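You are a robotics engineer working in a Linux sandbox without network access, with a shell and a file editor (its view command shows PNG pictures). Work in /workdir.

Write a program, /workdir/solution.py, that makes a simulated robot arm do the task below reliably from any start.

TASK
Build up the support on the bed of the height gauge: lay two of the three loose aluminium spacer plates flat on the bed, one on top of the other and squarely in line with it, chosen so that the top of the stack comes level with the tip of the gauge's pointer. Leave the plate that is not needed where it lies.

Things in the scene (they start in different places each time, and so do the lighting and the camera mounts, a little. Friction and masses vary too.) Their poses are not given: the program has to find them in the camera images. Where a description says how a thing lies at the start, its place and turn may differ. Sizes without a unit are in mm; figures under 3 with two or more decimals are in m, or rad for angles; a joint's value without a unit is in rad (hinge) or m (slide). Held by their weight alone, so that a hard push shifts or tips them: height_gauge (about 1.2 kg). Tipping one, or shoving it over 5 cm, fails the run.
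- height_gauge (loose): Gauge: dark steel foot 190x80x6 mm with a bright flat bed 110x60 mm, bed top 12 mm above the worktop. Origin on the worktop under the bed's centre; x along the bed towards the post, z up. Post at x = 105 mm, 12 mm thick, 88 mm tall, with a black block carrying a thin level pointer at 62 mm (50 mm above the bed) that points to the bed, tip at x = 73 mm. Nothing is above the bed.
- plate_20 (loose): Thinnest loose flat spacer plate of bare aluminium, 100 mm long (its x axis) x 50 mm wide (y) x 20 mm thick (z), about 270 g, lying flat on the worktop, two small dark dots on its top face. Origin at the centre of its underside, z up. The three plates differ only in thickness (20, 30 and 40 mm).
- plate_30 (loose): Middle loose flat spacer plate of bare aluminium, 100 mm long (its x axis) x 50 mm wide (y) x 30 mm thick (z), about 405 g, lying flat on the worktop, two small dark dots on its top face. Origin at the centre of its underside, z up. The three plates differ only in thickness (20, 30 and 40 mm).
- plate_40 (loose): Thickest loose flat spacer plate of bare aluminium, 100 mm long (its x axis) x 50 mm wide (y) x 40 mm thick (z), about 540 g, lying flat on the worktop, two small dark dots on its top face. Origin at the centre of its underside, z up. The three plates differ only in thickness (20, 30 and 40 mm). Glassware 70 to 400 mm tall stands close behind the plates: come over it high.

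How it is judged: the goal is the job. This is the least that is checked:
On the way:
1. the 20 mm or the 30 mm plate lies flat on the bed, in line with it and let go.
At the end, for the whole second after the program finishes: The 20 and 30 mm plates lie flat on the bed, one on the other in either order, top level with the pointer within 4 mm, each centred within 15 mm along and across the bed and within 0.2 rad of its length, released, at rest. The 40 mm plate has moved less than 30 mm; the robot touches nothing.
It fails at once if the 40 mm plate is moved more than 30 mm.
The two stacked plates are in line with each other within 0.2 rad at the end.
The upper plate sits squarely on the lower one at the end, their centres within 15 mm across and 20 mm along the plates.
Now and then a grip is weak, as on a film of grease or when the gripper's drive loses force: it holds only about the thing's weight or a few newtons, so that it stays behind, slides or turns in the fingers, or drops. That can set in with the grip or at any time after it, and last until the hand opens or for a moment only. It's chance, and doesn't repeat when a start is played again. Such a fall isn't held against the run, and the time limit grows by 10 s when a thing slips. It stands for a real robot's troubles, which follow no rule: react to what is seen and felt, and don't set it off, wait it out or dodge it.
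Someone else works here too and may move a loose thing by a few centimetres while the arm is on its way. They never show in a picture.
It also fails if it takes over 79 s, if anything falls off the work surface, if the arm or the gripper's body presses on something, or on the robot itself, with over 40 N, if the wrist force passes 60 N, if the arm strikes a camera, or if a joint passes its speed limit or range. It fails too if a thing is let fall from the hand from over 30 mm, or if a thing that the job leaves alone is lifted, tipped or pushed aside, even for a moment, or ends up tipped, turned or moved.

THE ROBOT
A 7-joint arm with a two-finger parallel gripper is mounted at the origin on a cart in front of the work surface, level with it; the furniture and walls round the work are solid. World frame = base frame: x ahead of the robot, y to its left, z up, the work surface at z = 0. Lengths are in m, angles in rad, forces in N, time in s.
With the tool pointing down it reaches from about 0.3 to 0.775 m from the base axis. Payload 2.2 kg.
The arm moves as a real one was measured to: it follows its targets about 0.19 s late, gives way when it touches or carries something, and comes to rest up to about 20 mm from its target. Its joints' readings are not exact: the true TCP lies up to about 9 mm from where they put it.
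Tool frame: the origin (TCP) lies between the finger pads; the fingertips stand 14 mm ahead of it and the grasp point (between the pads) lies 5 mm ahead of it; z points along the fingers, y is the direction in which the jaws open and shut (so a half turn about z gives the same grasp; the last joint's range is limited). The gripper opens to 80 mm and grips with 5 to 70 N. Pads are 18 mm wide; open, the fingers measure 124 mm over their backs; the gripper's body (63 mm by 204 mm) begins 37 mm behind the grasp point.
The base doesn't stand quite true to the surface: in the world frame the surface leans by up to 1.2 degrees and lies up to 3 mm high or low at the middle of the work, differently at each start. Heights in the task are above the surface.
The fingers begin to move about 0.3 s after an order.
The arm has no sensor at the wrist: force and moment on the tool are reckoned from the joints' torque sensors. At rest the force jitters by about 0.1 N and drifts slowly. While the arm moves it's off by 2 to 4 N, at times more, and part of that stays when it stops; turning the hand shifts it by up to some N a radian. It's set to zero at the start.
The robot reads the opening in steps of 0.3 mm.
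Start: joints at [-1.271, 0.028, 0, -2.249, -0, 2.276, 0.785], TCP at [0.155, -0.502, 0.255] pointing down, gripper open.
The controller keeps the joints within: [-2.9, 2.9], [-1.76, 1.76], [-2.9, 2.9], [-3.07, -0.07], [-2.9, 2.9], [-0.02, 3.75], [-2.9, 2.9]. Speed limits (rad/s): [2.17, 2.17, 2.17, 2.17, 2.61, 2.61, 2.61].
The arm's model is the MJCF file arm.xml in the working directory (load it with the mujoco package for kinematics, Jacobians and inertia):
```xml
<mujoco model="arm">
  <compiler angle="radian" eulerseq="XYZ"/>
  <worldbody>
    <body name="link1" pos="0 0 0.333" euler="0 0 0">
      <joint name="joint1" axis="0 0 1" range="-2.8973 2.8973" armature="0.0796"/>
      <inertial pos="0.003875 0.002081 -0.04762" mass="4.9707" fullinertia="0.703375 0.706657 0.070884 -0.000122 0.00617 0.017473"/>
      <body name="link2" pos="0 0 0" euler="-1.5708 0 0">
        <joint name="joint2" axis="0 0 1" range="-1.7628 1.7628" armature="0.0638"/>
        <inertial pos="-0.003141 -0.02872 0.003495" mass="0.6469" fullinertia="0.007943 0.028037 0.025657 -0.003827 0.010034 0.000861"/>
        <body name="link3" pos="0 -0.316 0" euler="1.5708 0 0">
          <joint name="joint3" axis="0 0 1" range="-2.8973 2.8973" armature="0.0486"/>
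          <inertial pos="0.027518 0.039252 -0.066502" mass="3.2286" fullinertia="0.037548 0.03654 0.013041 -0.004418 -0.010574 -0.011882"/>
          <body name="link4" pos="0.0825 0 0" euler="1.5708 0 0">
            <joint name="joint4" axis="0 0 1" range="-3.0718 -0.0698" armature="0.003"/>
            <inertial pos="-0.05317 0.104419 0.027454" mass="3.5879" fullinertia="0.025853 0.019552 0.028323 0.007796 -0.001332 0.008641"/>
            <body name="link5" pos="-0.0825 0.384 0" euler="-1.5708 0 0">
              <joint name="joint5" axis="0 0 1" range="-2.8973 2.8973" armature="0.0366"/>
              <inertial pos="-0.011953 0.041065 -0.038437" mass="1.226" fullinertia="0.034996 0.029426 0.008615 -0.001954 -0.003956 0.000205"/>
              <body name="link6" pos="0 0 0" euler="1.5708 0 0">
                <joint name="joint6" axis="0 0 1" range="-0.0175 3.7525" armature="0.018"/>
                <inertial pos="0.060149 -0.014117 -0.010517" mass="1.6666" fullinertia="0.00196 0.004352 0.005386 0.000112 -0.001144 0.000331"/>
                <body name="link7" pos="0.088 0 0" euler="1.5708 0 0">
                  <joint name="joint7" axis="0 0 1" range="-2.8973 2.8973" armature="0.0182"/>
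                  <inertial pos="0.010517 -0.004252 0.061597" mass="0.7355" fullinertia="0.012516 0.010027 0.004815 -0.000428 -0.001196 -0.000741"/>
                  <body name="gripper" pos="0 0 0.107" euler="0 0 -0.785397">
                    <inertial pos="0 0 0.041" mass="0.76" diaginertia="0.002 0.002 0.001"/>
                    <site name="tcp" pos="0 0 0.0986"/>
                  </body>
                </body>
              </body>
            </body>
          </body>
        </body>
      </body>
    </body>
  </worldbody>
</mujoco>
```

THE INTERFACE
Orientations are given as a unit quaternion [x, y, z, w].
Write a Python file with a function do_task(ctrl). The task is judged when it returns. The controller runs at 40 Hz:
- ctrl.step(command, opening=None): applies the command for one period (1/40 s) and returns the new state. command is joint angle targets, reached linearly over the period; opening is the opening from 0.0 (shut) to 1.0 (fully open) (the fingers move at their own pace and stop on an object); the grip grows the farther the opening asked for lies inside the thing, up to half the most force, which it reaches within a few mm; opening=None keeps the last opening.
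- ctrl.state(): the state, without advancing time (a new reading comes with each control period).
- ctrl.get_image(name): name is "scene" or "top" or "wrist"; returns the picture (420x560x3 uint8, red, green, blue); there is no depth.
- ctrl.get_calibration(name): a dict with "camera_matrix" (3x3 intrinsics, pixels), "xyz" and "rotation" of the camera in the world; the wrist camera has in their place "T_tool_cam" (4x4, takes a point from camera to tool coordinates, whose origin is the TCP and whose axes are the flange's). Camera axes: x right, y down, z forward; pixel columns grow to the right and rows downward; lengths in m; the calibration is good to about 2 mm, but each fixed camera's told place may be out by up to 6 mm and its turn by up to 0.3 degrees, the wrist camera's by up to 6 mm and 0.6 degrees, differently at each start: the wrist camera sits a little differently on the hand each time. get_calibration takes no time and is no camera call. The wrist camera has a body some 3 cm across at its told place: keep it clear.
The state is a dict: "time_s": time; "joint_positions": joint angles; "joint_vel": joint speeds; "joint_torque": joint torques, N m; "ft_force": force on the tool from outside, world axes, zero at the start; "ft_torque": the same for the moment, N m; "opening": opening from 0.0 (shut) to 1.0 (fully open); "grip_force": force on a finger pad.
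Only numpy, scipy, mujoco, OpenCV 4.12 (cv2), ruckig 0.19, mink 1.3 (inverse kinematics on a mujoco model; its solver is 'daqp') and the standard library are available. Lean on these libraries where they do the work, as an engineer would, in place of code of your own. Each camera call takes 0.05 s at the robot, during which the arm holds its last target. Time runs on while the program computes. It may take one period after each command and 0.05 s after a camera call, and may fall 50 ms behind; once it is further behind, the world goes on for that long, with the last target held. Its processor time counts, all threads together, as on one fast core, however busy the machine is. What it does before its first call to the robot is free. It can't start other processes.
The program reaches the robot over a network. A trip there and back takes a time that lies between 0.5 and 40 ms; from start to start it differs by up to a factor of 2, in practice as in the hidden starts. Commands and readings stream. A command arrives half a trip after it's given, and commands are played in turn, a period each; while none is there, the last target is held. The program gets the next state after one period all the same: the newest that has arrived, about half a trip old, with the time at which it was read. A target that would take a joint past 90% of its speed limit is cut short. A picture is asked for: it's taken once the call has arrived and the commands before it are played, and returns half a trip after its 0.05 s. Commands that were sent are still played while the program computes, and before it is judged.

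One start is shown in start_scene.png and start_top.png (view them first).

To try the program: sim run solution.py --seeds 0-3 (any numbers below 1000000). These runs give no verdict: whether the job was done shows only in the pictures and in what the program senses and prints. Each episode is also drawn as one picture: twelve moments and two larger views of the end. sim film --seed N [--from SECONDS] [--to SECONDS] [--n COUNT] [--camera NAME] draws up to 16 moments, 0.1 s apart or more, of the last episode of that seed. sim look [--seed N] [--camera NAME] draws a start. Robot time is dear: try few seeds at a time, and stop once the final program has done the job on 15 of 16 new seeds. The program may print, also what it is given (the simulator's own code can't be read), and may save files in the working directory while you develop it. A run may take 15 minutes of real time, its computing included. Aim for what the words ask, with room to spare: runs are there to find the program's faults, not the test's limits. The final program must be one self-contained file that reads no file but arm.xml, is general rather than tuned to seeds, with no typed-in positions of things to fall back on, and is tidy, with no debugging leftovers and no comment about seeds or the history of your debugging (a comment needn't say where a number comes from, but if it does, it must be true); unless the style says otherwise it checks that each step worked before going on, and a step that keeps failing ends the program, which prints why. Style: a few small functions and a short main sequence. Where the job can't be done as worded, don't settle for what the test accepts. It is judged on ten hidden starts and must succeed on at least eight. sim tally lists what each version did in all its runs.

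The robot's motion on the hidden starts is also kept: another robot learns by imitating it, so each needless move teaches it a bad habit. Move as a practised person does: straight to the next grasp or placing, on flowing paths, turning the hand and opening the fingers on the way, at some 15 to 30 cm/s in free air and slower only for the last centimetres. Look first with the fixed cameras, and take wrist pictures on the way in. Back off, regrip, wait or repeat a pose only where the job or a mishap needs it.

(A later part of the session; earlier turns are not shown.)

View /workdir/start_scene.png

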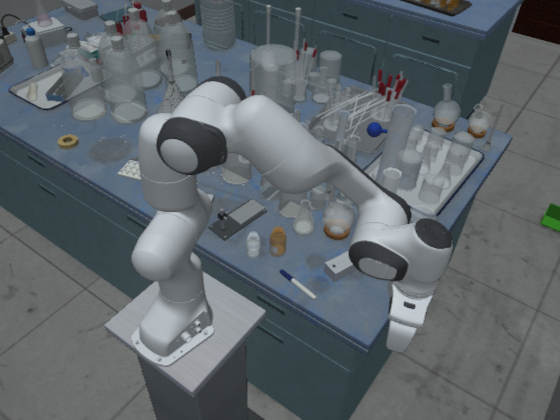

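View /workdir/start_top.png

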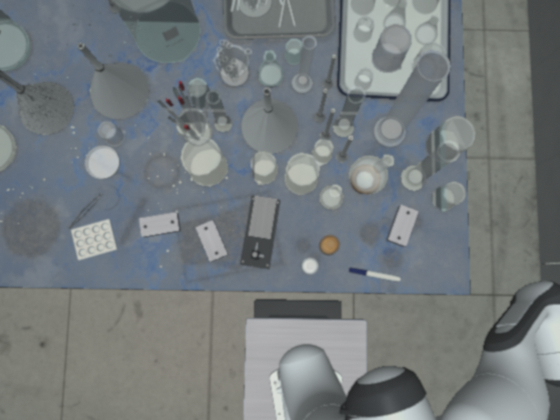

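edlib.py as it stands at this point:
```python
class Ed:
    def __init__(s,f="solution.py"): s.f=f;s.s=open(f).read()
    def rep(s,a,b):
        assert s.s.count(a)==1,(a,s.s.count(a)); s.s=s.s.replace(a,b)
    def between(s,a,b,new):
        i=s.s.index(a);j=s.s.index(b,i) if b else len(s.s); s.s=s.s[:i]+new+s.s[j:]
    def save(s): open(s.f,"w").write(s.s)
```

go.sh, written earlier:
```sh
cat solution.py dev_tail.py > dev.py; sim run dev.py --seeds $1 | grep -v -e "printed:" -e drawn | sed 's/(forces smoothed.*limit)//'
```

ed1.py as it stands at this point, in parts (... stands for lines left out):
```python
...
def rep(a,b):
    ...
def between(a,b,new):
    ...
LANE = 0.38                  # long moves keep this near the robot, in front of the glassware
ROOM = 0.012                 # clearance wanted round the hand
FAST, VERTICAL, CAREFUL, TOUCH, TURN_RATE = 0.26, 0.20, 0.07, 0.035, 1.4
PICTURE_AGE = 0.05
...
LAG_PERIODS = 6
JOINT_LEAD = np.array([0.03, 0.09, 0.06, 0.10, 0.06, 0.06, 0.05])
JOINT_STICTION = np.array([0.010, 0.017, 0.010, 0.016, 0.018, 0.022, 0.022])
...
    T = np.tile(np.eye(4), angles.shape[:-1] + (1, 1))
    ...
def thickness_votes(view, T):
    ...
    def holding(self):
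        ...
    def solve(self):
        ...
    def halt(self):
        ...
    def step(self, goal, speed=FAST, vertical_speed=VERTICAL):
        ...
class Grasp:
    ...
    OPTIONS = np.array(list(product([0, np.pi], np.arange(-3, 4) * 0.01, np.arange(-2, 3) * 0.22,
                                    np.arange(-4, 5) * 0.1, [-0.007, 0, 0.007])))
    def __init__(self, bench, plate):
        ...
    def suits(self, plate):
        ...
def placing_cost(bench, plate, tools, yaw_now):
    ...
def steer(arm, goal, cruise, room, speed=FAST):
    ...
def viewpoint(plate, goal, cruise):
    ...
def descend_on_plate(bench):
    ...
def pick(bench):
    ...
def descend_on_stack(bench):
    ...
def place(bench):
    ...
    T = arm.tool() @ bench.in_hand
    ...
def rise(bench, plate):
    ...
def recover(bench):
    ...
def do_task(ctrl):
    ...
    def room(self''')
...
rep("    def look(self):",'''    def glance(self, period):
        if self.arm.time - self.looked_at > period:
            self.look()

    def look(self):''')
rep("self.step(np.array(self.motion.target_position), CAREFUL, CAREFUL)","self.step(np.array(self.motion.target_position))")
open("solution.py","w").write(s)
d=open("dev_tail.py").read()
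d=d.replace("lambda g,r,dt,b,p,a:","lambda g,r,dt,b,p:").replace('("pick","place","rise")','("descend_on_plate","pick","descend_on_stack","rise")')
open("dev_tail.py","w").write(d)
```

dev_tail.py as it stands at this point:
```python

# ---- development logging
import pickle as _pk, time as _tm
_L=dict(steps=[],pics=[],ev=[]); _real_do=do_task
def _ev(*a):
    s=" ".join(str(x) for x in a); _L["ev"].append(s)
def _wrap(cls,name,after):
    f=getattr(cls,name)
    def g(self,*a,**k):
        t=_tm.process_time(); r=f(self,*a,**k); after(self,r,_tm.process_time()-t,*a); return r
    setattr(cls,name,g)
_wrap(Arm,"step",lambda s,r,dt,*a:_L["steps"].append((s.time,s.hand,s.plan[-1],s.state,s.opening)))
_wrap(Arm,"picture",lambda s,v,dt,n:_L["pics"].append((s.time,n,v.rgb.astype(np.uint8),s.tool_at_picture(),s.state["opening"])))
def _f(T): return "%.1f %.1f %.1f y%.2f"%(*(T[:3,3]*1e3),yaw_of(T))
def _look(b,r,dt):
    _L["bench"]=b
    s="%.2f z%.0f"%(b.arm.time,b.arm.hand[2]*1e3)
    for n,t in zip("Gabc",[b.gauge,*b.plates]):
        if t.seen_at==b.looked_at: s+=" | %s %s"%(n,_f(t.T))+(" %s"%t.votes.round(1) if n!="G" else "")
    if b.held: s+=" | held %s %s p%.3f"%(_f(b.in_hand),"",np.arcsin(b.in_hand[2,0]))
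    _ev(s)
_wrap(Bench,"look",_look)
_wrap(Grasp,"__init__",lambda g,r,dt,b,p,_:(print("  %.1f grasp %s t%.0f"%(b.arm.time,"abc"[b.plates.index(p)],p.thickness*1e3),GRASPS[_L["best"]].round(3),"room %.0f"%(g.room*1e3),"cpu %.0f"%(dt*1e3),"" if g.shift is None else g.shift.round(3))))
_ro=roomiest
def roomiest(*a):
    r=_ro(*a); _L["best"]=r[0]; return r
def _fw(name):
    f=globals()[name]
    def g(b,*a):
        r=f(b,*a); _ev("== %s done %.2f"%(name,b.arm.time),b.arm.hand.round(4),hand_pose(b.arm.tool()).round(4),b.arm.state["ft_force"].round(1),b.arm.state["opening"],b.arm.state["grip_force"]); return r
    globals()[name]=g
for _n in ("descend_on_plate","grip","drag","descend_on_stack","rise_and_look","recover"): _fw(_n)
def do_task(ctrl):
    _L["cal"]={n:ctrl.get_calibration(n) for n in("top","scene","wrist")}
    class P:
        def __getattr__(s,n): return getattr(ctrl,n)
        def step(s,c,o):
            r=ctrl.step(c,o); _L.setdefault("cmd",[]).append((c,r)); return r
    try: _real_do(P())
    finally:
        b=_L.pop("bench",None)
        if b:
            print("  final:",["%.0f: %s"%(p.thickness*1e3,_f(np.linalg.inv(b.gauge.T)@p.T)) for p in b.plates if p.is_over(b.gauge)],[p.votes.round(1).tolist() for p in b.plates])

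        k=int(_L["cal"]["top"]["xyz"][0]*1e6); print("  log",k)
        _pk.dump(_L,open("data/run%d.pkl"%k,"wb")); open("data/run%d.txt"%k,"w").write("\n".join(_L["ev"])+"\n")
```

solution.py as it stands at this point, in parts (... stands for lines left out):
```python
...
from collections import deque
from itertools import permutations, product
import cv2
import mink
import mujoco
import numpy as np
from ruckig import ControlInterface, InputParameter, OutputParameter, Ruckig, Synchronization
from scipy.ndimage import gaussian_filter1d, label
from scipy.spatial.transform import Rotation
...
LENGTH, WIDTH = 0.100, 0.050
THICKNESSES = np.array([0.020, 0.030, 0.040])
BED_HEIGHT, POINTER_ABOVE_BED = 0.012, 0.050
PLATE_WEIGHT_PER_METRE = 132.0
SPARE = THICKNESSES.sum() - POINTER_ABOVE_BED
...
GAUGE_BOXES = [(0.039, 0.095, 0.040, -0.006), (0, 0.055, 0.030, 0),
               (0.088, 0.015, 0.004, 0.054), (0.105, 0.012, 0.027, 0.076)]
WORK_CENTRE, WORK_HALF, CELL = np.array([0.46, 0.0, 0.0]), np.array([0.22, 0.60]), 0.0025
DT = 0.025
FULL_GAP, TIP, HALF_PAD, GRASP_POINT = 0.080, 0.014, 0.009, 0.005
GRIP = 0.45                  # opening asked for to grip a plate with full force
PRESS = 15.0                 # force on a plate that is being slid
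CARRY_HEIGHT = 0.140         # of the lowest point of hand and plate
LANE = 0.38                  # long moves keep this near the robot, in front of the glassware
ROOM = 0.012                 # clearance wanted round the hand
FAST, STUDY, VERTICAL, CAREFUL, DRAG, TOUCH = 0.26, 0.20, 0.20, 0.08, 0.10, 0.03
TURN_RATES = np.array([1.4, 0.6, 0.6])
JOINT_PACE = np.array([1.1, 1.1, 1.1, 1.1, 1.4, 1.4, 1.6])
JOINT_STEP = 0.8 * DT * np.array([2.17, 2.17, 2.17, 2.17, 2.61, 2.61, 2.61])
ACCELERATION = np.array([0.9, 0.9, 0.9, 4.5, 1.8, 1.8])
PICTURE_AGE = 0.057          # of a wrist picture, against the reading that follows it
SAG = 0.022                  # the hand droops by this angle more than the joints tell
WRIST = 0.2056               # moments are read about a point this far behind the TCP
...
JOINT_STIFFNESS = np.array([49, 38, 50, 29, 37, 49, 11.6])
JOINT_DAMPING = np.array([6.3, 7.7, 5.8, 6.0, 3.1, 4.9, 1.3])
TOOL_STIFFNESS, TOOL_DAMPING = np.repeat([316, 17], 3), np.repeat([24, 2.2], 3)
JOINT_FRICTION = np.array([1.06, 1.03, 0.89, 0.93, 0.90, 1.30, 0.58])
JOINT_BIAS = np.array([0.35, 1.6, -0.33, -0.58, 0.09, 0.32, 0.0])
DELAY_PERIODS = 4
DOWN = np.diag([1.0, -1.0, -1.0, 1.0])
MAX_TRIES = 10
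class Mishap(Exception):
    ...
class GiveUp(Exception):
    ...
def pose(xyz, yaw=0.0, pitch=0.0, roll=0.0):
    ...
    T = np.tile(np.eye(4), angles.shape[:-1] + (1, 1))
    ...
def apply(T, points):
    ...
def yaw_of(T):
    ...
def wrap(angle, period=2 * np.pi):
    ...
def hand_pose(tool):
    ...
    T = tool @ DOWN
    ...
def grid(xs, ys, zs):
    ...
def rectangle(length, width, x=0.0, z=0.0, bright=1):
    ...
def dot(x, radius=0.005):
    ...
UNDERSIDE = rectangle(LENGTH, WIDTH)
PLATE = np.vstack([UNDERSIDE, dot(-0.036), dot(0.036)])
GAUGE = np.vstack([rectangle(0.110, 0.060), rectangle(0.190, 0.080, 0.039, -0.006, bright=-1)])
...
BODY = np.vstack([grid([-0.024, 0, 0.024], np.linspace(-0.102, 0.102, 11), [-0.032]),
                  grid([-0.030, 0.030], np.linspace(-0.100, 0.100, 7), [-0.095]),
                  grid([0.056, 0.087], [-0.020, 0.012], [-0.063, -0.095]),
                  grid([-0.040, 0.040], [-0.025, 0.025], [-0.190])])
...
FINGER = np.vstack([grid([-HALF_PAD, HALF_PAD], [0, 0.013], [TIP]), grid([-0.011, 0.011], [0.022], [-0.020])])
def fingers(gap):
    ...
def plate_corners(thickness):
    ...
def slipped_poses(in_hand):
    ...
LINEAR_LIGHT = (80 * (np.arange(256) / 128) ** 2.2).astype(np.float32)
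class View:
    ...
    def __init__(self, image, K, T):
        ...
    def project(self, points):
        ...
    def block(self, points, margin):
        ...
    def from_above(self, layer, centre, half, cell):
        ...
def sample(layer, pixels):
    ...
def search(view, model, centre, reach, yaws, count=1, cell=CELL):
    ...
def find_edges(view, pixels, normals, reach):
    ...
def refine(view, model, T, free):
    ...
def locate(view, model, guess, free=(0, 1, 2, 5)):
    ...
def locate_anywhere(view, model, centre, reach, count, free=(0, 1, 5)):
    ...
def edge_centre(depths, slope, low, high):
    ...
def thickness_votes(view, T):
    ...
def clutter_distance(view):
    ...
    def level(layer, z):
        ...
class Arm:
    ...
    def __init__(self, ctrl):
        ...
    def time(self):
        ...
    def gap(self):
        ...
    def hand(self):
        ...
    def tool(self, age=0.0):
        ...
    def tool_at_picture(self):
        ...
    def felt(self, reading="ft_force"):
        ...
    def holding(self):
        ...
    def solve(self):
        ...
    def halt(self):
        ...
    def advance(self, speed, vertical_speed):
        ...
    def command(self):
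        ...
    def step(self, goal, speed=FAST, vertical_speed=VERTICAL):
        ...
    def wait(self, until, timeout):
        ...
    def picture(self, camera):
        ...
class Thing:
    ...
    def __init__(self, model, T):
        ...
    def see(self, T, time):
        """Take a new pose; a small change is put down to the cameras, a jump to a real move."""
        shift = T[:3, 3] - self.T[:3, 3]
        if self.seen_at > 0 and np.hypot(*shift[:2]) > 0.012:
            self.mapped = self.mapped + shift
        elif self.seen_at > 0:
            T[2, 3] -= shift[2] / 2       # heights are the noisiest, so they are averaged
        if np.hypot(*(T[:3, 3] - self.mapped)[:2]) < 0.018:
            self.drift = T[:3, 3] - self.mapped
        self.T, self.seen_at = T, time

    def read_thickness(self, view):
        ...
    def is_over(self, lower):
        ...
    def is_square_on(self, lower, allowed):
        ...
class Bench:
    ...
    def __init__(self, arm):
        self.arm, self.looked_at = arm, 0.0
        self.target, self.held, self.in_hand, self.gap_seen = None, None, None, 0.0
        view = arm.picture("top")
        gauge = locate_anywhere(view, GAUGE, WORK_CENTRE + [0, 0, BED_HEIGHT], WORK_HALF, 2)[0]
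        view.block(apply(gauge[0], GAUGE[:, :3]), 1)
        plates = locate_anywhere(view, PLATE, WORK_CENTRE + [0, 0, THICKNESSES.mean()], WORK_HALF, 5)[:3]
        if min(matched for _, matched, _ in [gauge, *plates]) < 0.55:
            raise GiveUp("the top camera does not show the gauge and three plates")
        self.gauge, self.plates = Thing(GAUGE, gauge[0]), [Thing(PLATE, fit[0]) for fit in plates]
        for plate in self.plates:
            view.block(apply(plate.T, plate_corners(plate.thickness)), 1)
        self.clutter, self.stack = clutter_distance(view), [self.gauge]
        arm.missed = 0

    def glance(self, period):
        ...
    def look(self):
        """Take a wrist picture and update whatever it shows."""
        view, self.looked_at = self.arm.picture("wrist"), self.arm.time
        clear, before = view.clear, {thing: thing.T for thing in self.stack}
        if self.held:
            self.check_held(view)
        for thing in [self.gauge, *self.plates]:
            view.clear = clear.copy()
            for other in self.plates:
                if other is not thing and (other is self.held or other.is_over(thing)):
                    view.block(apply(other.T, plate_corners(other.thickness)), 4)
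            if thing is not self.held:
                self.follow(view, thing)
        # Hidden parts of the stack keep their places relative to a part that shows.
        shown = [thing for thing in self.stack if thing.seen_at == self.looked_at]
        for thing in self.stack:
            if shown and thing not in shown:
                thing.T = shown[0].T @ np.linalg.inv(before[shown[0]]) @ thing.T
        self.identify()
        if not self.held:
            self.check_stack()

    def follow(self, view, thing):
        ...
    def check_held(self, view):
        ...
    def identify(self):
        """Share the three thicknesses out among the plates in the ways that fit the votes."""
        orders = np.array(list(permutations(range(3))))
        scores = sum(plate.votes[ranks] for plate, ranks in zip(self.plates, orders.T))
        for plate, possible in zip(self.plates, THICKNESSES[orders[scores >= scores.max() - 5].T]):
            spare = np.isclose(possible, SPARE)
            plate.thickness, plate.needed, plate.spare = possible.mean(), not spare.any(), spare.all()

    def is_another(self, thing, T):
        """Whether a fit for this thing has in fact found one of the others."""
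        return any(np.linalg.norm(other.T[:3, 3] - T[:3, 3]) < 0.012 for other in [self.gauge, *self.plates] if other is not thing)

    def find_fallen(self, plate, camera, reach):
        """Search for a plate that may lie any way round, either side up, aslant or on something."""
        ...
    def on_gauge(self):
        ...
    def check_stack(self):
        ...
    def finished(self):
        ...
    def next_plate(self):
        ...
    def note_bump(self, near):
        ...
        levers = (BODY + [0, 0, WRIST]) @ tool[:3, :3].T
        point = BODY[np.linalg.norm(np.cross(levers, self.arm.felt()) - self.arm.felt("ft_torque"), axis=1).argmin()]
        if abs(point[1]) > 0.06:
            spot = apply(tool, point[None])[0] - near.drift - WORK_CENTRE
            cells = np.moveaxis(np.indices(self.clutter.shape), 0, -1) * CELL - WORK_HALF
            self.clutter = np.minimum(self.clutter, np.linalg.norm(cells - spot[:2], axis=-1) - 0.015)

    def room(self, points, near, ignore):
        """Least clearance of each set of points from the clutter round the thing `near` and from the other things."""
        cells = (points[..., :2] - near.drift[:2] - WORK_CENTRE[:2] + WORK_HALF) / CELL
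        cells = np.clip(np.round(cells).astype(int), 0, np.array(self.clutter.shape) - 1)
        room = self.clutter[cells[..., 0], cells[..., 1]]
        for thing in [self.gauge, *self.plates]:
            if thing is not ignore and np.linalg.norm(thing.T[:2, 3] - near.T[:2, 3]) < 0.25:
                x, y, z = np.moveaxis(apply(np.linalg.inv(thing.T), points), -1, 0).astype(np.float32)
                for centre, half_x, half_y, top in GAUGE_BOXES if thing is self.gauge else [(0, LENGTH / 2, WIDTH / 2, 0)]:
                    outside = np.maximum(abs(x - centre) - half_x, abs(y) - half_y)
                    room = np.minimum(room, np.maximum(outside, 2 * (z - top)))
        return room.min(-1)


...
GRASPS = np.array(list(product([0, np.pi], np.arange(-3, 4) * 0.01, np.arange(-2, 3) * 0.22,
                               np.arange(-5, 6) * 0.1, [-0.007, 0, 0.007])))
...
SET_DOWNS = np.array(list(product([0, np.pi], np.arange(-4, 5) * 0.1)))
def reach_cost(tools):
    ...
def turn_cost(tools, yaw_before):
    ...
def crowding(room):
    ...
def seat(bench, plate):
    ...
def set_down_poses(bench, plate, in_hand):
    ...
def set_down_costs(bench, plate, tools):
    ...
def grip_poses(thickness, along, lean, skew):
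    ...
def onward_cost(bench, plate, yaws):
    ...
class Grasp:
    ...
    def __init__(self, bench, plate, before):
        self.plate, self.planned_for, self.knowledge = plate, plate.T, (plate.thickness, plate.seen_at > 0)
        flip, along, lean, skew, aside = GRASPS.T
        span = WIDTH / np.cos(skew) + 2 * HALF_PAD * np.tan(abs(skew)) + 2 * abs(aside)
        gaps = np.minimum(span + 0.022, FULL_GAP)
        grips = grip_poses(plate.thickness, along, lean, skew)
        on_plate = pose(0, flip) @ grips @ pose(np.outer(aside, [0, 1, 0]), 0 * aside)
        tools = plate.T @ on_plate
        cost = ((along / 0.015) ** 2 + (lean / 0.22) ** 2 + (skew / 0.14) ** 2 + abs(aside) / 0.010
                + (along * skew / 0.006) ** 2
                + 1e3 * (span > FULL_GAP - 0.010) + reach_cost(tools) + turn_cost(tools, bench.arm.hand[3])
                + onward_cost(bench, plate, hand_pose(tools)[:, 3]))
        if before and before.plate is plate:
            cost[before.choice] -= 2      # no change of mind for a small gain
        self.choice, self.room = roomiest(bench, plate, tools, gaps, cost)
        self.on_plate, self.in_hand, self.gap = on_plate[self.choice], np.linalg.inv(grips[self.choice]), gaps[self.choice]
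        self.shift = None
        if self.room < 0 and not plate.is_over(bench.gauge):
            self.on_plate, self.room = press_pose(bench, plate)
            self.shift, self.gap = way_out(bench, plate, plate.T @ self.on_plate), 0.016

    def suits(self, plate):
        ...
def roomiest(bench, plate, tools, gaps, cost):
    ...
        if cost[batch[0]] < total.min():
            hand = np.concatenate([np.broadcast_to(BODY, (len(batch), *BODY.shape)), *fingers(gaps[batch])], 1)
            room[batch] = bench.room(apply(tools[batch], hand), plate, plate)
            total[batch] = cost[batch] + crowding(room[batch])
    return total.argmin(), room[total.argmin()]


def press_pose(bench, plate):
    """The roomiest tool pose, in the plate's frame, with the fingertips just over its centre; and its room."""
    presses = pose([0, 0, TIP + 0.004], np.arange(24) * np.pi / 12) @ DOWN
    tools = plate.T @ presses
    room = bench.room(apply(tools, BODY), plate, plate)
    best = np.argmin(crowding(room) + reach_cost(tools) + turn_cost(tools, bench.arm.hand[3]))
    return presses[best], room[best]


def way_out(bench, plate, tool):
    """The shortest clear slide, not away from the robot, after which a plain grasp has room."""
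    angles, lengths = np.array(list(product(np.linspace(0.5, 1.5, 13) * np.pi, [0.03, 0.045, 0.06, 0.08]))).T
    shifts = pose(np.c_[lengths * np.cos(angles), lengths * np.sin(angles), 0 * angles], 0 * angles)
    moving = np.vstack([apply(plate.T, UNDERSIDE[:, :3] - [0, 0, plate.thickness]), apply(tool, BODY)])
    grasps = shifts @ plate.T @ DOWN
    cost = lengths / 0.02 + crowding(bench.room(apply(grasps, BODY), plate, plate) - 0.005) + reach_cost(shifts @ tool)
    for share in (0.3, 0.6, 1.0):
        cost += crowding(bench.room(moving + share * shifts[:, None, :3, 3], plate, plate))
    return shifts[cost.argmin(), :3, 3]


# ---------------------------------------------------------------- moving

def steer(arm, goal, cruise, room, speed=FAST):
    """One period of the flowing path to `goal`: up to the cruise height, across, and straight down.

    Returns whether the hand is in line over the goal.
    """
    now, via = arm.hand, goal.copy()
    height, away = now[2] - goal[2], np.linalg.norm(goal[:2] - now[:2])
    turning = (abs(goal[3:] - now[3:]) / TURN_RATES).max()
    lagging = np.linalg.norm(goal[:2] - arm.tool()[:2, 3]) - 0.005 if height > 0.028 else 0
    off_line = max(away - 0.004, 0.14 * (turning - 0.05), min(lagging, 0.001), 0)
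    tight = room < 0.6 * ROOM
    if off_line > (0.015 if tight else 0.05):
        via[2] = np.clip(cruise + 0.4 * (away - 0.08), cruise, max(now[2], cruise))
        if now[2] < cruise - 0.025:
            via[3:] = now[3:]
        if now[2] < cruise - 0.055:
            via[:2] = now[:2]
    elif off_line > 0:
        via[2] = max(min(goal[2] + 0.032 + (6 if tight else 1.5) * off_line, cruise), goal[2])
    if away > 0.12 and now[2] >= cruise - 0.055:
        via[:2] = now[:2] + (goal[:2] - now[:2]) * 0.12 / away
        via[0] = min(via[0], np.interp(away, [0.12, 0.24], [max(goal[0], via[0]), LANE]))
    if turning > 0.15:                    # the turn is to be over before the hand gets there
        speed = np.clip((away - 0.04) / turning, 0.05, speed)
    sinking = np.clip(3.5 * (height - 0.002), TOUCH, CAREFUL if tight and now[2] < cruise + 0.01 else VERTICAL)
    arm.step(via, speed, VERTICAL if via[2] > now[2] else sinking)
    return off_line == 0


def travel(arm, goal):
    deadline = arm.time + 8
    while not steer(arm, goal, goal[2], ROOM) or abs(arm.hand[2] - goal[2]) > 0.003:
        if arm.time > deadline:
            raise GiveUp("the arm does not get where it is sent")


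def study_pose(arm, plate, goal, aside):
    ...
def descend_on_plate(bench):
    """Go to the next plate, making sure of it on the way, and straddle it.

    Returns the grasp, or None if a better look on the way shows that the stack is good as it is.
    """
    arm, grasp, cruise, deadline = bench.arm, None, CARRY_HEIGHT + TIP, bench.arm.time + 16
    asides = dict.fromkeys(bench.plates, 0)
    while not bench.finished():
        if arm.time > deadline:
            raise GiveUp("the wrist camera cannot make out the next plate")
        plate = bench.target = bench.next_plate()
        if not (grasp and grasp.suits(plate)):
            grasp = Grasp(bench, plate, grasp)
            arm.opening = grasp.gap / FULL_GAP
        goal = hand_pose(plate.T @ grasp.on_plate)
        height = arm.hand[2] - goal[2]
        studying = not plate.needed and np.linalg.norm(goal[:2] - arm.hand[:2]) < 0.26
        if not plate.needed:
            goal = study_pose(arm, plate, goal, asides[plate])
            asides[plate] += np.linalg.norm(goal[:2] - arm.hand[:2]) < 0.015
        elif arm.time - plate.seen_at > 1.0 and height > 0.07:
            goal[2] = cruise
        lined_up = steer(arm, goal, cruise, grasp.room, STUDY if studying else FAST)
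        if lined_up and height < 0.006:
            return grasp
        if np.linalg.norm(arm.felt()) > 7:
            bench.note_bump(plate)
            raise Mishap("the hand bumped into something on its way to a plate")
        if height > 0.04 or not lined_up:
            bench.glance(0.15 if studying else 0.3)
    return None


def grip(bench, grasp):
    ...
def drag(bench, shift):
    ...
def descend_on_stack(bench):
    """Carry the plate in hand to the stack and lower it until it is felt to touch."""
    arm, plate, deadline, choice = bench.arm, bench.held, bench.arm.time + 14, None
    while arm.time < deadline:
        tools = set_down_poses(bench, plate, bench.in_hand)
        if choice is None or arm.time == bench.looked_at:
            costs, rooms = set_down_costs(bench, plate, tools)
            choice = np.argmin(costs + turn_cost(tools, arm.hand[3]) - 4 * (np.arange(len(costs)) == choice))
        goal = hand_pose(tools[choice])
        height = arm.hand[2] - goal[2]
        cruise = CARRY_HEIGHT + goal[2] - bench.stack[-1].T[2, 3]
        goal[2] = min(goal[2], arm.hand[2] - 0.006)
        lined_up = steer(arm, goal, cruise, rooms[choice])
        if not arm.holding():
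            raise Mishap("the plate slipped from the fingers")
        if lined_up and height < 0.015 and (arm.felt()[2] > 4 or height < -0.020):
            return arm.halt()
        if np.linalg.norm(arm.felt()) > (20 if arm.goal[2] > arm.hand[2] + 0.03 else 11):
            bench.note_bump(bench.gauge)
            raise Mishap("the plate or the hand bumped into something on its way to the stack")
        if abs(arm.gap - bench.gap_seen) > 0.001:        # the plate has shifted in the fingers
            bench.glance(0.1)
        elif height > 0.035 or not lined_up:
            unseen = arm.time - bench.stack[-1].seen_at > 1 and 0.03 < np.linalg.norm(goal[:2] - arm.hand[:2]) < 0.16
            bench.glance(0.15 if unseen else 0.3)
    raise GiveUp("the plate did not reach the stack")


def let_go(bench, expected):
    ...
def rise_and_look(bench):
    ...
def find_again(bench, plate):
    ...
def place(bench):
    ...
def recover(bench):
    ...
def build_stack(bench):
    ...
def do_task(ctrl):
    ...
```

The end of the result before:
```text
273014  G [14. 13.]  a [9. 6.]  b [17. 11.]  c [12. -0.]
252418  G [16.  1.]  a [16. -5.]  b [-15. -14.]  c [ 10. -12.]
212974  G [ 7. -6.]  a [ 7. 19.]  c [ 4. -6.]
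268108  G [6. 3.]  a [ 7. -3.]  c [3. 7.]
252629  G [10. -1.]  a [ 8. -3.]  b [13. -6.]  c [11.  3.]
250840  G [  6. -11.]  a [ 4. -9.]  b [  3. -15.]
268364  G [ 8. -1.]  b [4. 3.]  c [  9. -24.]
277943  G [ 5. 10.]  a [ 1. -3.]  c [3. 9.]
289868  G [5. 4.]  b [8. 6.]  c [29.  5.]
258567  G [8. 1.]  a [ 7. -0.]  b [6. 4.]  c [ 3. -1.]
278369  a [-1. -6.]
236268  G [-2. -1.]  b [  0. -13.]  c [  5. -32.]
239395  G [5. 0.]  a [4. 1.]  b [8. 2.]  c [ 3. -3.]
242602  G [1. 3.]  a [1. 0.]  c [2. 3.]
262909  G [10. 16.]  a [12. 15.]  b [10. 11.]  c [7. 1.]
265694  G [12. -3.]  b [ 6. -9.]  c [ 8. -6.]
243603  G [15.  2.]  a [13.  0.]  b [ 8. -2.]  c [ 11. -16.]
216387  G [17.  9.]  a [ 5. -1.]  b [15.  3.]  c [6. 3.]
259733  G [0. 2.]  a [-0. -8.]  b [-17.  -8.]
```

```bash
cd /workdir && python - <<'E'
from edlib import Ed
e=Ed()
e.rep('''        if np.hypot(*(T[:3, 3] - self.mapped)[:2]) < 0.018:
''','''        if np.hypot(*shift[:2]) < 0.010 or np.hypot(*(T[:3, 3] - self.mapped)[:2]) < 0.018:
''')
e.rep('''        # Hidden parts of the stack keep their places relative to a part that shows.
        shown = [thing for thing in self.stack if thing.seen_at == self.looked_at]
        for thing in self.stack:
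            if shown and thing not in shown:
                thing.T = shown[0].T @ np.linalg.inv(before[shown[0]]) @ thing.T
        self.identify()
        if not self.held:
            self.check_stack()
''','''        self.infer_hidden(before)
        self.identify()
        if not self.held:
            self.check_stack()

    def infer_hidden(self, before):
        """Hidden parts of the stack move with a part that shows; things not yet seen share a seen one's drift."""
        shown = [thing for thing in self.things if thing.seen_at == self.looked_at]
        moves = [thing.T @ np.linalg.inv(before[thing]) for thing in self.stack if thing in shown]
        for thing in self.things:
            if thing in self.stack and thing not in shown and moves:
                thing.T = moves[0] @ thing.T
            elif thing.seen_at < 0 and shown:
                thing.drift = min(shown, key=lambda other: np.linalg.norm(other.mapped - thing.mapped)).drift * [1, 1, 0]
                thing.T = pose(thing.mapped + thing.drift, yaw_of(thing.T))
''')
e.rep("        for thing in [self.gauge, *self.plates]:\n            view.clear","        for thing in self.things:\n            view.clear")
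e.rep("for other in [self.gauge, *self.plates] if","for other in self.things if")
e.rep("self.clutter, self.stack = clutter_distance(view), [self.gauge]","self.clutter, self.things, self.stack = clutter_distance(view), [self.gauge, *self.plates], [self.gauge]")
e.between("    def room(self","                x, y, z = np.moveaxis",'''    def glass_room(self, points, near):
        """Least clearance of each set of points from the clutter round the thing `near`."""
        cells = (points[..., :2] - near.drift[:2] - WORK_CENTRE[:2] + WORK_HALF) / CELL
        cells = np.clip(np.round(cells).astype(int), 0, np.array(self.clutter.shape) - 1)
        return self.clutter[cells[..., 0], cells[..., 1]].min(-1)

    def room(self, points, near, ignore):
        """The same, from the gauge and the plates as well."""
        room = self.glass_room(points, near)
        for thing in self.things:
            if thing is not ignore and np.linalg.norm(thing.T[:2, 3] - near.T[:2, 3]) < 0.25:
''')
e.rep("np.maximum(outside, 2 * (z - top)))\n        return room.min(-1)","np.maximum(outside, 2 * (z - top)).min(-1))\n        return room")
e.rep('''    def is_another(self''','''    def sinking_speed(self, tool, near, room):
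        """How fast the hand may come down to this pose: gently if it passes close by something."""
        glass = self.glass_room(apply(tool, BODY), near)
        return CAREFUL if room < 0.5 * ROOM else np.interp(glass, [0.008, 0.020], [CAREFUL, VERTICAL])

    def is_another(self''')
e.rep("def steer(arm, goal, cruise, room, speed=FAST):","def steer(arm, goal, cruise, sinking=VERTICAL, speed=FAST):")
e.rep("tight = room < 0.6 * ROOM","tight = sinking <= CAREFUL")
e.rep("TOUCH, CAREFUL if tight and now[2] < cruise + 0.01 else VERTICAL)","TOUCH, sinking if now[2] < cruise + 0.01 else VERTICAL)")
e.rep("steer(arm, goal, goal[2], ROOM)","steer(arm, goal, goal[2])")
e.rep("steer(arm, goal, cruise, grasp.room, STUDY","steer(arm, goal, cruise, grasp.sinking, STUDY")
e.rep("steer(arm, goal, cruise, rooms[choice])","steer(arm, goal, cruise, bench.sinking_speed(tools[choice], bench.gauge, rooms[choice]))")
e.rep('''plate.T @ self.on_plate), 0.016
''','''plate.T @ self.on_plate), 0.016
        self.sinking = bench.sinking_speed(plate.T @ self.on_plate, plate, self.room)
''')
e.between("def press_pose","def way_out",'''def press_pose(bench, plate):
    """The roomiest tool pose, in the plate's frame, with the fingertips just over its top; and its room."""
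    x, y, yaw = grid([-0.02, 0, 0.02], [-0.01, 0, 0.01], np.arange(24) * np.pi / 12).T
    presses = pose(np.c_[x, y, np.full_like(x, TIP + 0.004)], yaw) @ DOWN
    tools = plate.T @ presses
    room = bench.room(apply(tools, BODY), plate, plate)
    best = np.argmin(np.hypot(x, 2 * y) / 0.02 + crowding(room) + reach_cost(tools) + 2 * turn_cost(tools, bench.arm.hand[3]))
    return presses[best], room[best]


''')
e.save()
d=Ed("dev_tail.py");d.rep('"room %.0f"%(g.room*1e3)','"room %.0f v%.2f"%(g.room*1e3,g.sinking)');d.save()
E
bash go.sh 44-47; bash go.sh 48-51
```

```text
seed 44: ran (21.27 s, 0.23 s of it while the program computed)
  peaks : {'wrist_N': 5.76, 'joint_speed': 0.79}
      0.1 grasp b t30 [ 3.142 -0.01  -0.22   0.     0.   ] room 18 v0.18 cpu 71 
      0.4 grasp b t30 [ 3.142 -0.01  -0.22   0.     0.   ] room 18 v0.18 cpu 72 
      0.7 grasp b t20 [ 3.142 -0.01  -0.22   0.     0.   ] room 21 v0.20 cpu 65 
      1.1 grasp b t20 [ 3.142 -0.01  -0.22   0.     0.   ] room 20 v0.20 cpu 32 
      10.8 grasp a t30 [ 0.   -0.01 -0.22  0.    0.  ] room 42 v0.20 cpu 44 
      12.2 grasp a t30 [0. 0. 0. 0. 0.] room 37 v0.20 cpu 84 
    Done: both plates lie squarely on the bed.
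      final: ['30: -3.2 -3.7 47.8 y0.02', '20: -3.7 0.1 13.6 y-0.02'] [[3.5, 13.7, 0.0], [11.9, 0.0, 0.0], [0.0, 0.0, 11.2]]
      log 257172
seed 45: ran (18.91 s, 1.1 s of it while the program computed)
  peaks : {'wrist_N': 9.13, 'joint_speed': 0.76}
      0.1 grasp b t30 [ 0.   -0.03 -0.22 -0.3   0.  ] room 7 v0.08 cpu 156 
      1.5 grasp b t30 [ 0.   -0.03 -0.22 -0.3   0.  ] room 10 v0.10 cpu 44 
      10.2 grasp a t30 [0. 0. 0. 0. 0.] room 33 v0.20 cpu 33 
      10.6 grasp c t20 [ 3.142 -0.01   0.     0.     0.   ] room 10 v0.10 cpu 32 
      11.3 grasp c t20 [ 3.142 -0.01   0.     0.     0.   ] room 12 v0.12 cpu 36 
    Done: both plates lie squarely on the bed.
      final: ['30: -8.4 2.5 28.7 y-0.02', '20: -5.8 -0.1 48.2 y-0.01'] [[0.0, 0.0, 14.9], [0.0, 13.0, 1.8], [0.0, 0.0, 0.0]]
      log 267268
seed 46: ran (22.83 s, 0.27 s of it while the program computed)
  peaks : {'wrist_N': 7.13, 'joint_speed': 0.61}
      0.1 grasp c t30 [ 0.   -0.01  0.    0.    0.  ] room 16 v0.16 cpu 39 
      0.4 grasp c t30 [ 0.   -0.01  0.    0.    0.  ] room 16 v0.16 cpu 40 
      3.1 grasp c t30 [ 0.   -0.01  0.    0.    0.  ] room 18 v0.18 cpu 36 
      3.5 grasp c t20 [ 0.   -0.01  0.    0.    0.  ] room 18 v0.18 cpu 76 
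      11.4 grasp b t30 [0. 0. 0. 0. 0.] room 16 v0.16 cpu 68 
    Done: both plates lie squarely on the bed.
      final: ['30: -2.5 -4.0 49.3 y0.01', '20: -1.5 -1.9 19.4 y0.01'] [[0.0, 0.0, 8.0], [0.0, 23.8, 0.7], [7.8, 0.0, 0.0]]
      log 232393
seed 47: ran (17.15 s, 0.1 s of it while the program computed)
  peaks : {'wrist_N': 6.98, 'joint_speed': 0.72}
      0.1 grasp b t30 [3.142 0.    0.    0.    0.   ] room 15 v0.15 cpu 68 
      0.4 grasp b t30 [3.142 0.    0.    0.    0.   ] room 18 v0.18 cpu 35 
      0.6 grasp b t30 [ 3.142 -0.01   0.    -0.1   -0.007] room 10 v0.10 cpu 40 
      1.0 grasp b t30 [ 3.142 -0.01   0.    -0.1   -0.007] room 25 v0.20 cpu 44 
      9.1 grasp c t20 [0. 0. 0. 0. 0.] room 18 v0.18 cpu 32 
    Done: both plates lie squarely on the bed.
      final: ['30: -4.0 0.2 28.0 y-0.02', '20: -2.2 0.2 49.0 y-0.00'] [[0.0, 1.1, 19.0], [0.1, 10.9, 0.0], [11.8, 0.0, 0.0]]
      log 261606
4 run
seed 48: ran (19.88 s, 0.49 s of it while the program computed)
  peaks : {'wrist_N': 8.88, 'joint_speed': 0.79}; upsets: ['plate_20 was moved 16 mm at 5.7 s']
      0.1 grasp a t30 [0. 0. 0. 0. 0.] room 22 v0.20 cpu 84 
      0.5 grasp a t30 [0. 0. 0. 0. 0.] room 22 v0.20 cpu 36 
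      0.9 grasp a t30 [0. 0. 0. 0. 0.] room 22 v0.20 cpu 40 
      1.1 grasp b t25 [0.   0.01 0.   0.5  0.  ] room 2 v0.08 cpu 36 
      3.3 grasp b t25 [ 0.   -0.02 -0.22 -0.5   0.  ] room 2 v0.08 cpu 52 
      10.9 grasp c t20 [0.  0.  0.  0.1 0. ] room 13 v0.13 cpu 68 
    Done: both plates lie squarely on the bed.
      final: ['30: -3.7 -1.9 28.6 y0.07', '20: -3.5 -1.3 47.8 y0.04'] [[0.0, 0.1, 18.9], [0.0, 0.0, 0.0], [23.9, 0.0, 0.0]]
      log 265499
seed 49: ran (16.64 s, 0.44 s of it while the program computed)
  peaks : {'wrist_N': 7.63, 'joint_speed': 0.54}; upsets: ['plate_20 was moved 26 mm at 3.1 s']
      0.1 grasp c t30 [ 0.     0.    -0.22   0.     0.007] room 10 v0.10 cpu 80 
      1.2 grasp c t30 [ 0.     0.    -0.22   0.     0.007] room 10 v0.10 cpu 44 
      1.4 grasp a t25 [ 3.142 -0.01   0.     0.     0.   ] room 10 v0.10 cpu 64 
      3.0 grasp a t25 [ 3.142 -0.01   0.     0.     0.   ] room 10 v0.10 cpu 84 
      3.3 grasp a t20 [ 3.142 -0.01   0.     0.     0.   ] room 16 v0.16 cpu 40 
      9.0 grasp b t30 [ 3.142 -0.01   0.     0.     0.   ] room 14 v0.14 cpu 32 
      9.7 grasp b t30 [ 3.142 -0.01   0.     0.     0.   ] room 16 v0.16 cpu 44 
    Done: both plates lie squarely on the bed.
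      final: ['20: 2.2 1.5 18.4 y0.00', '30: -0.1 1.0 49.6 y0.00'] [[7.8, 0.0, 0.0], [0.0, 0.0, 0.0], [0.0, 1.4, 14.9]]
      log 251836
seed 50: ran (20.3 s, 0.11 s of it while the program computed)
  peaks : {'wrist_N': 8.6, 'joint_speed': 0.77}
      0.1 grasp b t30 [0.    0.    0.    0.    0.007] room 10 v0.10 cpu 48 
      0.4 grasp b t30 [0.    0.    0.    0.    0.007] room 10 v0.10 cpu 36 
      0.9 grasp a t25 [ 0.    0.   -0.22  0.    0.  ] room 14 v0.14 cpu 36 
      2.8 grasp a t25 [ 0.    0.   -0.22  0.    0.  ] room 15 v0.15 cpu 36 
      10.4 grasp c t25 [0.   0.   0.22 0.   0.  ] room 86 v0.20 cpu 56 
    Done: both plates lie squarely on the bed.
      final: ['25: -2.8 -1.4 26.5 y-0.00', '25: -3.7 -2.8 50.1 y0.00'] [[0.0, 4.0, 0.0], [0.0, 0.8, 15.9], [0.0, 0.0, 0.0]]
      log 287486
seed 51: ran (21.09 s, 0.43 s of it while the program computed)
  peaks : {'wrist_N': 6.54, 'joint_speed': 0.79}
      0.1 grasp a t30 [ 0.   -0.03 -0.22  0.    0.  ] room 29 v0.20 cpu 64 
      0.4 grasp a t30 [ 0.   -0.03 -0.22  0.    0.  ] room 29 v0.20 cpu 72 
      0.7 grasp a t30 [ 0.   -0.03 -0.22  0.    0.  ] room 26 v0.20 cpu 62 
      0.9 grasp b t25 [ 0.   -0.02 -0.44  0.    0.  ] room 9 v0.20 cpu 64 
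      2.4 grasp b t25 [ 0.   -0.02 -0.44  0.    0.  ] room 8 v0.20 cpu 40 
      2.8 grasp b t30 [ 0.   -0.02 -0.44  0.    0.  ] room 11 v0.20 cpu 32 
    Stopping: the plate did not reach the stack.
      final: ['30: 19.6 39.4 52.9 y-3.12'] [[0.0, 0.1, 19.5], [0.0, 8.0, 0.0], [12.0, 0.0, 0.0]]
      log 241998
4 run
```

```bash
cd /workdir && cut -c1-200 data/run241998.txt | head -50; echo; cut -c1-220 data/run257172.txt | sed -n '/rise_and/,/== grip/p' | head -20;  cut -c1-200 data/run232393.txt | head -22; cut -c1-200 data/run267268.txt | sed -n 10,28p
```

```text
0.38 z251
0.72 z247 | a 394.3 -226.0 39.1 y0.34 [0. 0. 4.]
0.93 z229 | a 393.7 -226.2 40.1 y0.35 [0.  0.  7.9]
1.28 z219 | a 395.0 -226.1 40.2 y0.34 [ 0.   0.  15.7]
1.67 z219 | a 395.5 -220.5 41.0 y0.35 [ 0.   0.  15.7]
2.04 z219 | a 392.5 -220.4 40.5 y0.34 [ 0.   0.  15.7]
2.42 z218 | a 390.1 -221.5 40.2 y0.34 [ 0.   0.1 19.5] | b 413.7 164.3 28.4 y0.13 [0. 4. 0.]
2.80 z190 | b 412.6 168.7 27.6 y0.13 [0. 8. 0.] | c 389.3 278.5 18.2 y1.09 [4. 0. 0.]
3.15 z158 | b 412.0 169.6 27.2 y0.13 [0. 8. 0.] | c 388.8 281.6 16.3 y1.09 [8. 0. 0.]
3.51 z137 | b 411.8 170.7 26.5 y0.13 [0. 8. 0.] | c 388.7 281.9 15.6 y1.09 [12.  0.  0.]
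3.88 z75 | b 411.9 170.4 27.1 y0.13 [0. 8. 0.] | c 389.1 283.3 15.2 y1.09 [12.  0.  0.]
== descend_on_plate done 4.23 [ 0.3899  0.1675  0.0276  0.1304 -0.44    0.    ] [ 0.3847  0.1688  0.0223  0.1336 -0.4144  0.0017] [0.1 1.3 0.9] 0.9005962732919254 0.0
== grip done 4.81 [ 0.39    0.1675  0.0227  0.1303 -0.44    0.    ] [ 0.3917  0.1666  0.0209  0.1312 -0.4495 -0.0042] [0.7 0.6 0.3] 0.6185590062111801 35.07693350315094
4.89 z23 | held 22.3 -1.0 3.9 y-0.00  p0.440
5.27 z70 | c 388.9 282.6 15.7 y1.09 [12.  0.  0.] | held 22.3 -1.0 3.9 y-0.00  p0.440
5.64 z138 | c 389.0 283.5 14.0 y1.09 [12.  0.  0.] | held 22.3 -1.0 3.9 y-0.00  p0.440
6.02 z147 | c 387.8 282.3 13.1 y1.09 [12.  0.  0.] | held 22.3 -0.9 3.9 y-0.01  p0.440
6.39 z163 | G 550.2 411.1 6.5 y3.02 | c 385.8 277.5 11.5 y1.10 [12.  0.  0.] | held 22.3 -0.9 4.0 y-0.00  p0.440
6.78 z164 | G 548.8 409.3 6.4 y2.99 | held 22.3 -1.0 3.9 y-0.00  p0.440
7.15 z164 | G 546.4 413.3 5.4 y2.99 | held 22.3 -0.9 4.0 y-0.00  p0.440
7.53 z154 | held 22.2 -0.9 4.0 y-0.01  p0.440
7.88 z126 | held 22.2 -0.9 4.1 y-0.01  p0.440
8.27 z96 | held 22.2 -0.9 4.1 y-0.01  p0.440
8.62 z71 | held 22.2 -0.8 4.1 y-0.01  p0.440
8.97 z68 | held 22.2 -0.8 4.1 y-0.01  p0.440
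9.32 z68 | G 553.1 418.0 1.6 y2.99 | held 22.2 -0.8 4.1 y-0.01  p0.440
9.68 z73 | G 552.9 418.2 -0.4 y2.99 | held 22.2 -0.9 4.0 y-0.01  p0.440
10.06 z62 | G 553.1 418.4 -1.4 y2.99 | held 22.2 -0.9 4.1 y-0.01  p0.440
10.41 z61 | G 553.4 418.4 -1.9 y2.99 | held 22.2 -0.8 4.1 y-0.01  p0.440
10.79 z60 | G 553.4 418.5 -2.1 y2.99 | held 22.2 -0.8 4.1 y-0.01  p0.440
11.17 z60 | G 553.4 418.5 -2.2 y2.99 | held 22.2 -0.8 4.1 y-0.01  p0.440
11.54 z60 | G 553.2 418.3 -2.1 y2.99 | held 22.2 -0.8 4.1 y-0.01  p0.440
11.93 z60 | G 553.6 418.6 -2.4 y2.99 | held 22.2 -0.8 4.1 y-0.01  p0.440
12.30 z60 | G 553.5 418.6 -2.4 y2.99 | held 22.2 -0.9 4.1 y-0.01  p0.440
12.68 z60 | G 553.4 418.4 -2.3 y2.99 | held 22.2 -0.8 4.1 y-0.01  p0.440
13.03 z60 | G 553.8 418.7 -2.6 y2.99 | held 22.2 -0.9 4.1 y-0.01  p0.440
13.42 z60 | G 553.5 418.5 -2.6 y2.99 | held 22.3 -0.9 4.1 y-0.01  p0.440
13.79 z60 | G 553.4 418.5 -2.4 y2.99 | held 22.3 -0.9 4.1 y-0.00  p0.440
14.17 z60 | G 553.7 418.7 -2.7 y2.99 | held 22.3 -0.9 4.1 y-0.00  p0.440
14.55 z60 | G 553.6 418.6 -2.7 y2.99 | held 22.3 -0.9 4.1 y-0.00  p0.440
14.93 z60 | G 553.7 418.7 -2.7 y2.99 | held 22.3 -0.9 4.1 y-0.00  p0.440
15.31 z59 | G 553.5 418.5 -2.5 y2.99 | held 22.2 -0.9 4.1 y-0.01  p0.440
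15.66 z60 | G 553.5 418.4 -2.3 y2.99 | held 22.2 -0.8 4.1 y-0.01  p0.440
16.04 z60 | G 553.2 418.2 -2.0 y2.99 | held 22.2 -0.8 4.1 y-0.01  p0.440
16.39 z60 | G 553.4 418.4 -2.0 y2.99 | held 22.2 -0.8 4.1 y-0.01  p0.440
16.74 z60 | G 553.4 418.4 -2.1 y2.99 | held 22.2 -0.8 4.1 y-0.01  p0.440
17.12 z60 | G 553.4 418.3 -2.0 y2.99 | held 22.2 -0.8 4.1 y-0.01  p0.440
17.48 z60 | G 553.6 418.5 -2.2 y2.99 | held 22.2 -0.8 4.1 y-0.01  p0.440
17.86 z60 | G 553.3 418.2 -1.9 y2.99 | held 22.2 -0.8 4.1 y-0.01  p0.440
18.21 z60 | G 553.6 418.5 -2.1 y2.99 | held 22.2 -0.8 4.1 y-0.01  p0.440

== rise_and_look done 10.77 [ 0.5563  0.4205  0.11    3.2845 -0.2042  0.4093] [ 0.5579  0.4213  0.1065  3.2784 -0.2027  0.4123] [ 1.4 -2.9 -1. ] 0.9999503105590062 0.0
11.12 z153 | G 546.0 405.9 13.9 y-2.92 | b 548.4 408.2 33.5 y-2.92 [11.9  0.   0. ] | c 404.1 138.9 47.3 y0.02 [0.  0.  7.3]
11.49 z154 | G 546.9 403.4 15.1 y-2.94 | a 357.7 271.4 31.1 y1.37 [ 2.6 10.1  0. ] | b 544.6 407.6 43.6 y-2.95 [11.9  0.   0. ] | c 400.5 141.1 47.7 y-0.05 [0.  0.  7.3]
11.85 z154 | G 544.0 399.5 15.3 y-2.93 | a 357.1 267.1 33.3 y1.38 [ 3.5 13.7  0. ] | b 545.6 403.4 38.3 y-2.91 [11.9  0.   0. ]
12.22 z154 | G 541.3 397.6 16.2 y-2.92 | a 352.9 264.9 32.0 y1.37 [ 3.5 13.7  0. ] | b 546.5 403.1 32.0 y-2.93 [11.9  0.   0. ]
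12.59 z153 | G 540.5 399.4 16.6 y-2.92 | a 354.0 266.5 32.6 y1.38 [ 3.5 13.7  0. ]
12.96 z110 | a 353.1 268.0 31.8 y1.39 [ 3.5 13.7  0. ]
== descend_on_plate done 13.61 [ 3.5320e-01  2.6810e-01  2.9400e-02  1.3883e+00 -1.0000e-04  0.0000e+00] [ 0.3548  0.2692  0.0329  1.3801 -0.0062 -0.0084] [-3.  -3.4  1. ] 0.9005962732919254 0.0
== grip done 14.21 [ 0.3531  0.268   0.0248  1.3883 -0.      0.    ] [ 3.5400e-01  2.6820e-01  2.5400e-02  1.3855e+00 -1.7000e-03 -1.0000e-03] [-4.1 -5.   2.2] 0.6185590062111801 34.94645118713379
== rise_and_look done 19.72 [ 5.4630e-01  4.2060e-01  1.2920e-01  3.3691e+00 -2.9000e-03  4.0030e-01] [5.4890e-01 4.2130e-01 1.2520e-01 3.3672e+00 4.0000e-04 4.0370e-01] [ 0.6 -2.   0.5] 0.9999503105590062 0.0
0.37 z251 | G 369.1 -315.4 25.6 y-3.09
0.74 z251 | G 368.8 -315.6 25.5 y-3.09
1.09 z251 | G 370.2 -310.7 23.1 y-3.09
1.45 z251 | G 370.6 -308.9 21.4 y-3.09
1.80 z251 | G 370.7 -307.9 22.6 y-3.10
2.16 z251
2.41 z242
2.63 z219
2.87 z201
3.07 z186 | c 419.1 216.7 17.4 y0.46 [0. 0. 0.]
3.29 z169 | c 418.3 217.9 16.8 y0.46 [3.9 0.  0. ]
3.52 z160 | c 418.0 217.1 17.6 y0.46 [7.8 0.  0. ]
3.88 z155 | b 408.8 364.7 29.9 y1.37 [0. 0. 0.] | c 418.2 218.5 18.0 y0.45 [7.8 0.  0. ]
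4.26 z154 | c 419.5 219.4 18.3 y0.45 [7.8 0.  0. ]
4.64 z154 | b 411.4 371.8 28.0 y1.34 [0.  7.9 0. ] | c 420.2 221.5 18.3 y0.45 [7.8 0.  0. ]
5.02 z114 | b 410.5 373.0 28.0 y1.35 [ 0.  15.9  0. ] | c 420.2 223.2 19.3 y0.45 [7.8 0.  0. ]
== descend_on_plate done 5.82 [0.4112 0.2188 0.0241 0.4504 0.     0.    ] [ 4.114e-01  2.192e-01  2.620e-02  4.506e-01  6.000e-04 -3.000e-04] [ 0.2 -2.9  1.4] 0.9005962732919254 0.0
== grip done 6.39 [0.4112 0.2188 0.0194 0.4507 0.     0.    ] [ 0.4111  0.2185  0.0197  0.4498  0.0005 -0.0007] [ 0.2 -1.8  2.9] 0.6185590062111801 35.09755611419678
6.47 z19 | held 10.2 0.4 -0.7 y-0.01  p0.000
6.83 z62 | held 10.2 0.4 -0.6 y-0.01  p0.000
7.20 z133 | b 409.4 373.8 26.8 y1.35 [ 0.  23.8  0.7] | held 10.2 0.4 -0.7 y-0.01  p0.000
7.58 z158 | held 10.2 0.4 -0.6 y-0.01  p0.000
== grip done 5.04 [ 0.3927 -0.2928  0.0291  0.2979 -0.21    0.066 ] [ 0.3926 -0.2934  0.0294  0.2975 -0.2101  0.0639] [-3.7  1.   0.5] 0.6922732919254658 30.751680975145064
5.12 z29 | held 30.6 -10.3 5.1 y-0.29  p0.220
5.49 z77 | held 30.1 -10.2 7.0 y-0.29  p0.220
5.88 z147 | held 30.1 -10.2 6.9 y-0.29  p0.220
6.25 z169 | held 30.0 -10.2 7.0 y-0.29  p0.220
6.62 z170 | held 30.0 -10.2 7.1 y-0.29  p0.220
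7.01 z170 | held 30.0 -10.3 7.2 y-0.29  p0.220
7.23 z170 | G 391.1 216.2 11.8 y-3.01 | held 30.1 -10.3 7.2 y-0.29  p0.220
7.61 z170 | G 389.2 215.8 12.6 y-3.01 | held 30.1 -10.2 7.0 y-0.29  p0.220
7.98 z142 | a 357.0 370.9 43.9 y-0.08 [0.  0.  3.8] | held 30.1 -10.2 7.0 y-0.29  p0.220
8.34 z89 | held 30.1 -10.1 6.8 y-0.29  p0.220
== descend_on_stack done 9.19 [ 0.3584  0.211   0.0416 -0.1654 -0.2133  0.0699] [ 0.3584  0.211   0.0416 -0.1654 -0.2133  0.0699] [-4.2  0.7  4.3] 0.6922732919254658 30.468233450810658
10.19 z94 | G 395.0 220.7 12.9 y-3.00 | b 392.9 217.9 42.7 y-3.02 [ 0.  13.   1.8]
== rise_and_look done 10.24 [ 0.3584  0.211   0.1069 -0.1654 -0.2133  0.0699] [ 0.3579  0.2123  0.0967 -0.1637 -0.2128  0.0729] [-1.4  1.4 -0.8] 0.9679006211180123 0.0
10.42 z124 | G 395.1 220.5 13.7 y-3.00 | b 393.7 218.0 42.9 y-3.02 [ 0.  13.   1.8]
10.62 z148 | G 385.2 218.9 14.8 y-3.00 | a 356.1 374.5 41.9 y-0.08 [0.  0.  7.5] | b 393.9 217.6 43.4 y-3.02 [ 0.  13.   1.8]
10.97 z154 | a 354.6 370.1 41.0 y-0.07 [0.  0.  7.5] | b 392.7 214.6 44.3 y-3.02 [ 0.  13.   1.8]
11.32 z154 | a 352.7 369.4 41.8 y-0.07 [ 0.   0.  11.2] | b 392.2 215.9 46.6 y-3.01 [ 0.  13.   1.8] | c 520.7 430.0 18.4 y2.89 [0. 0. 0.]
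11.68 z141 | c 521.6 430.1 20.5 y2.89 [0. 0. 0.]
```

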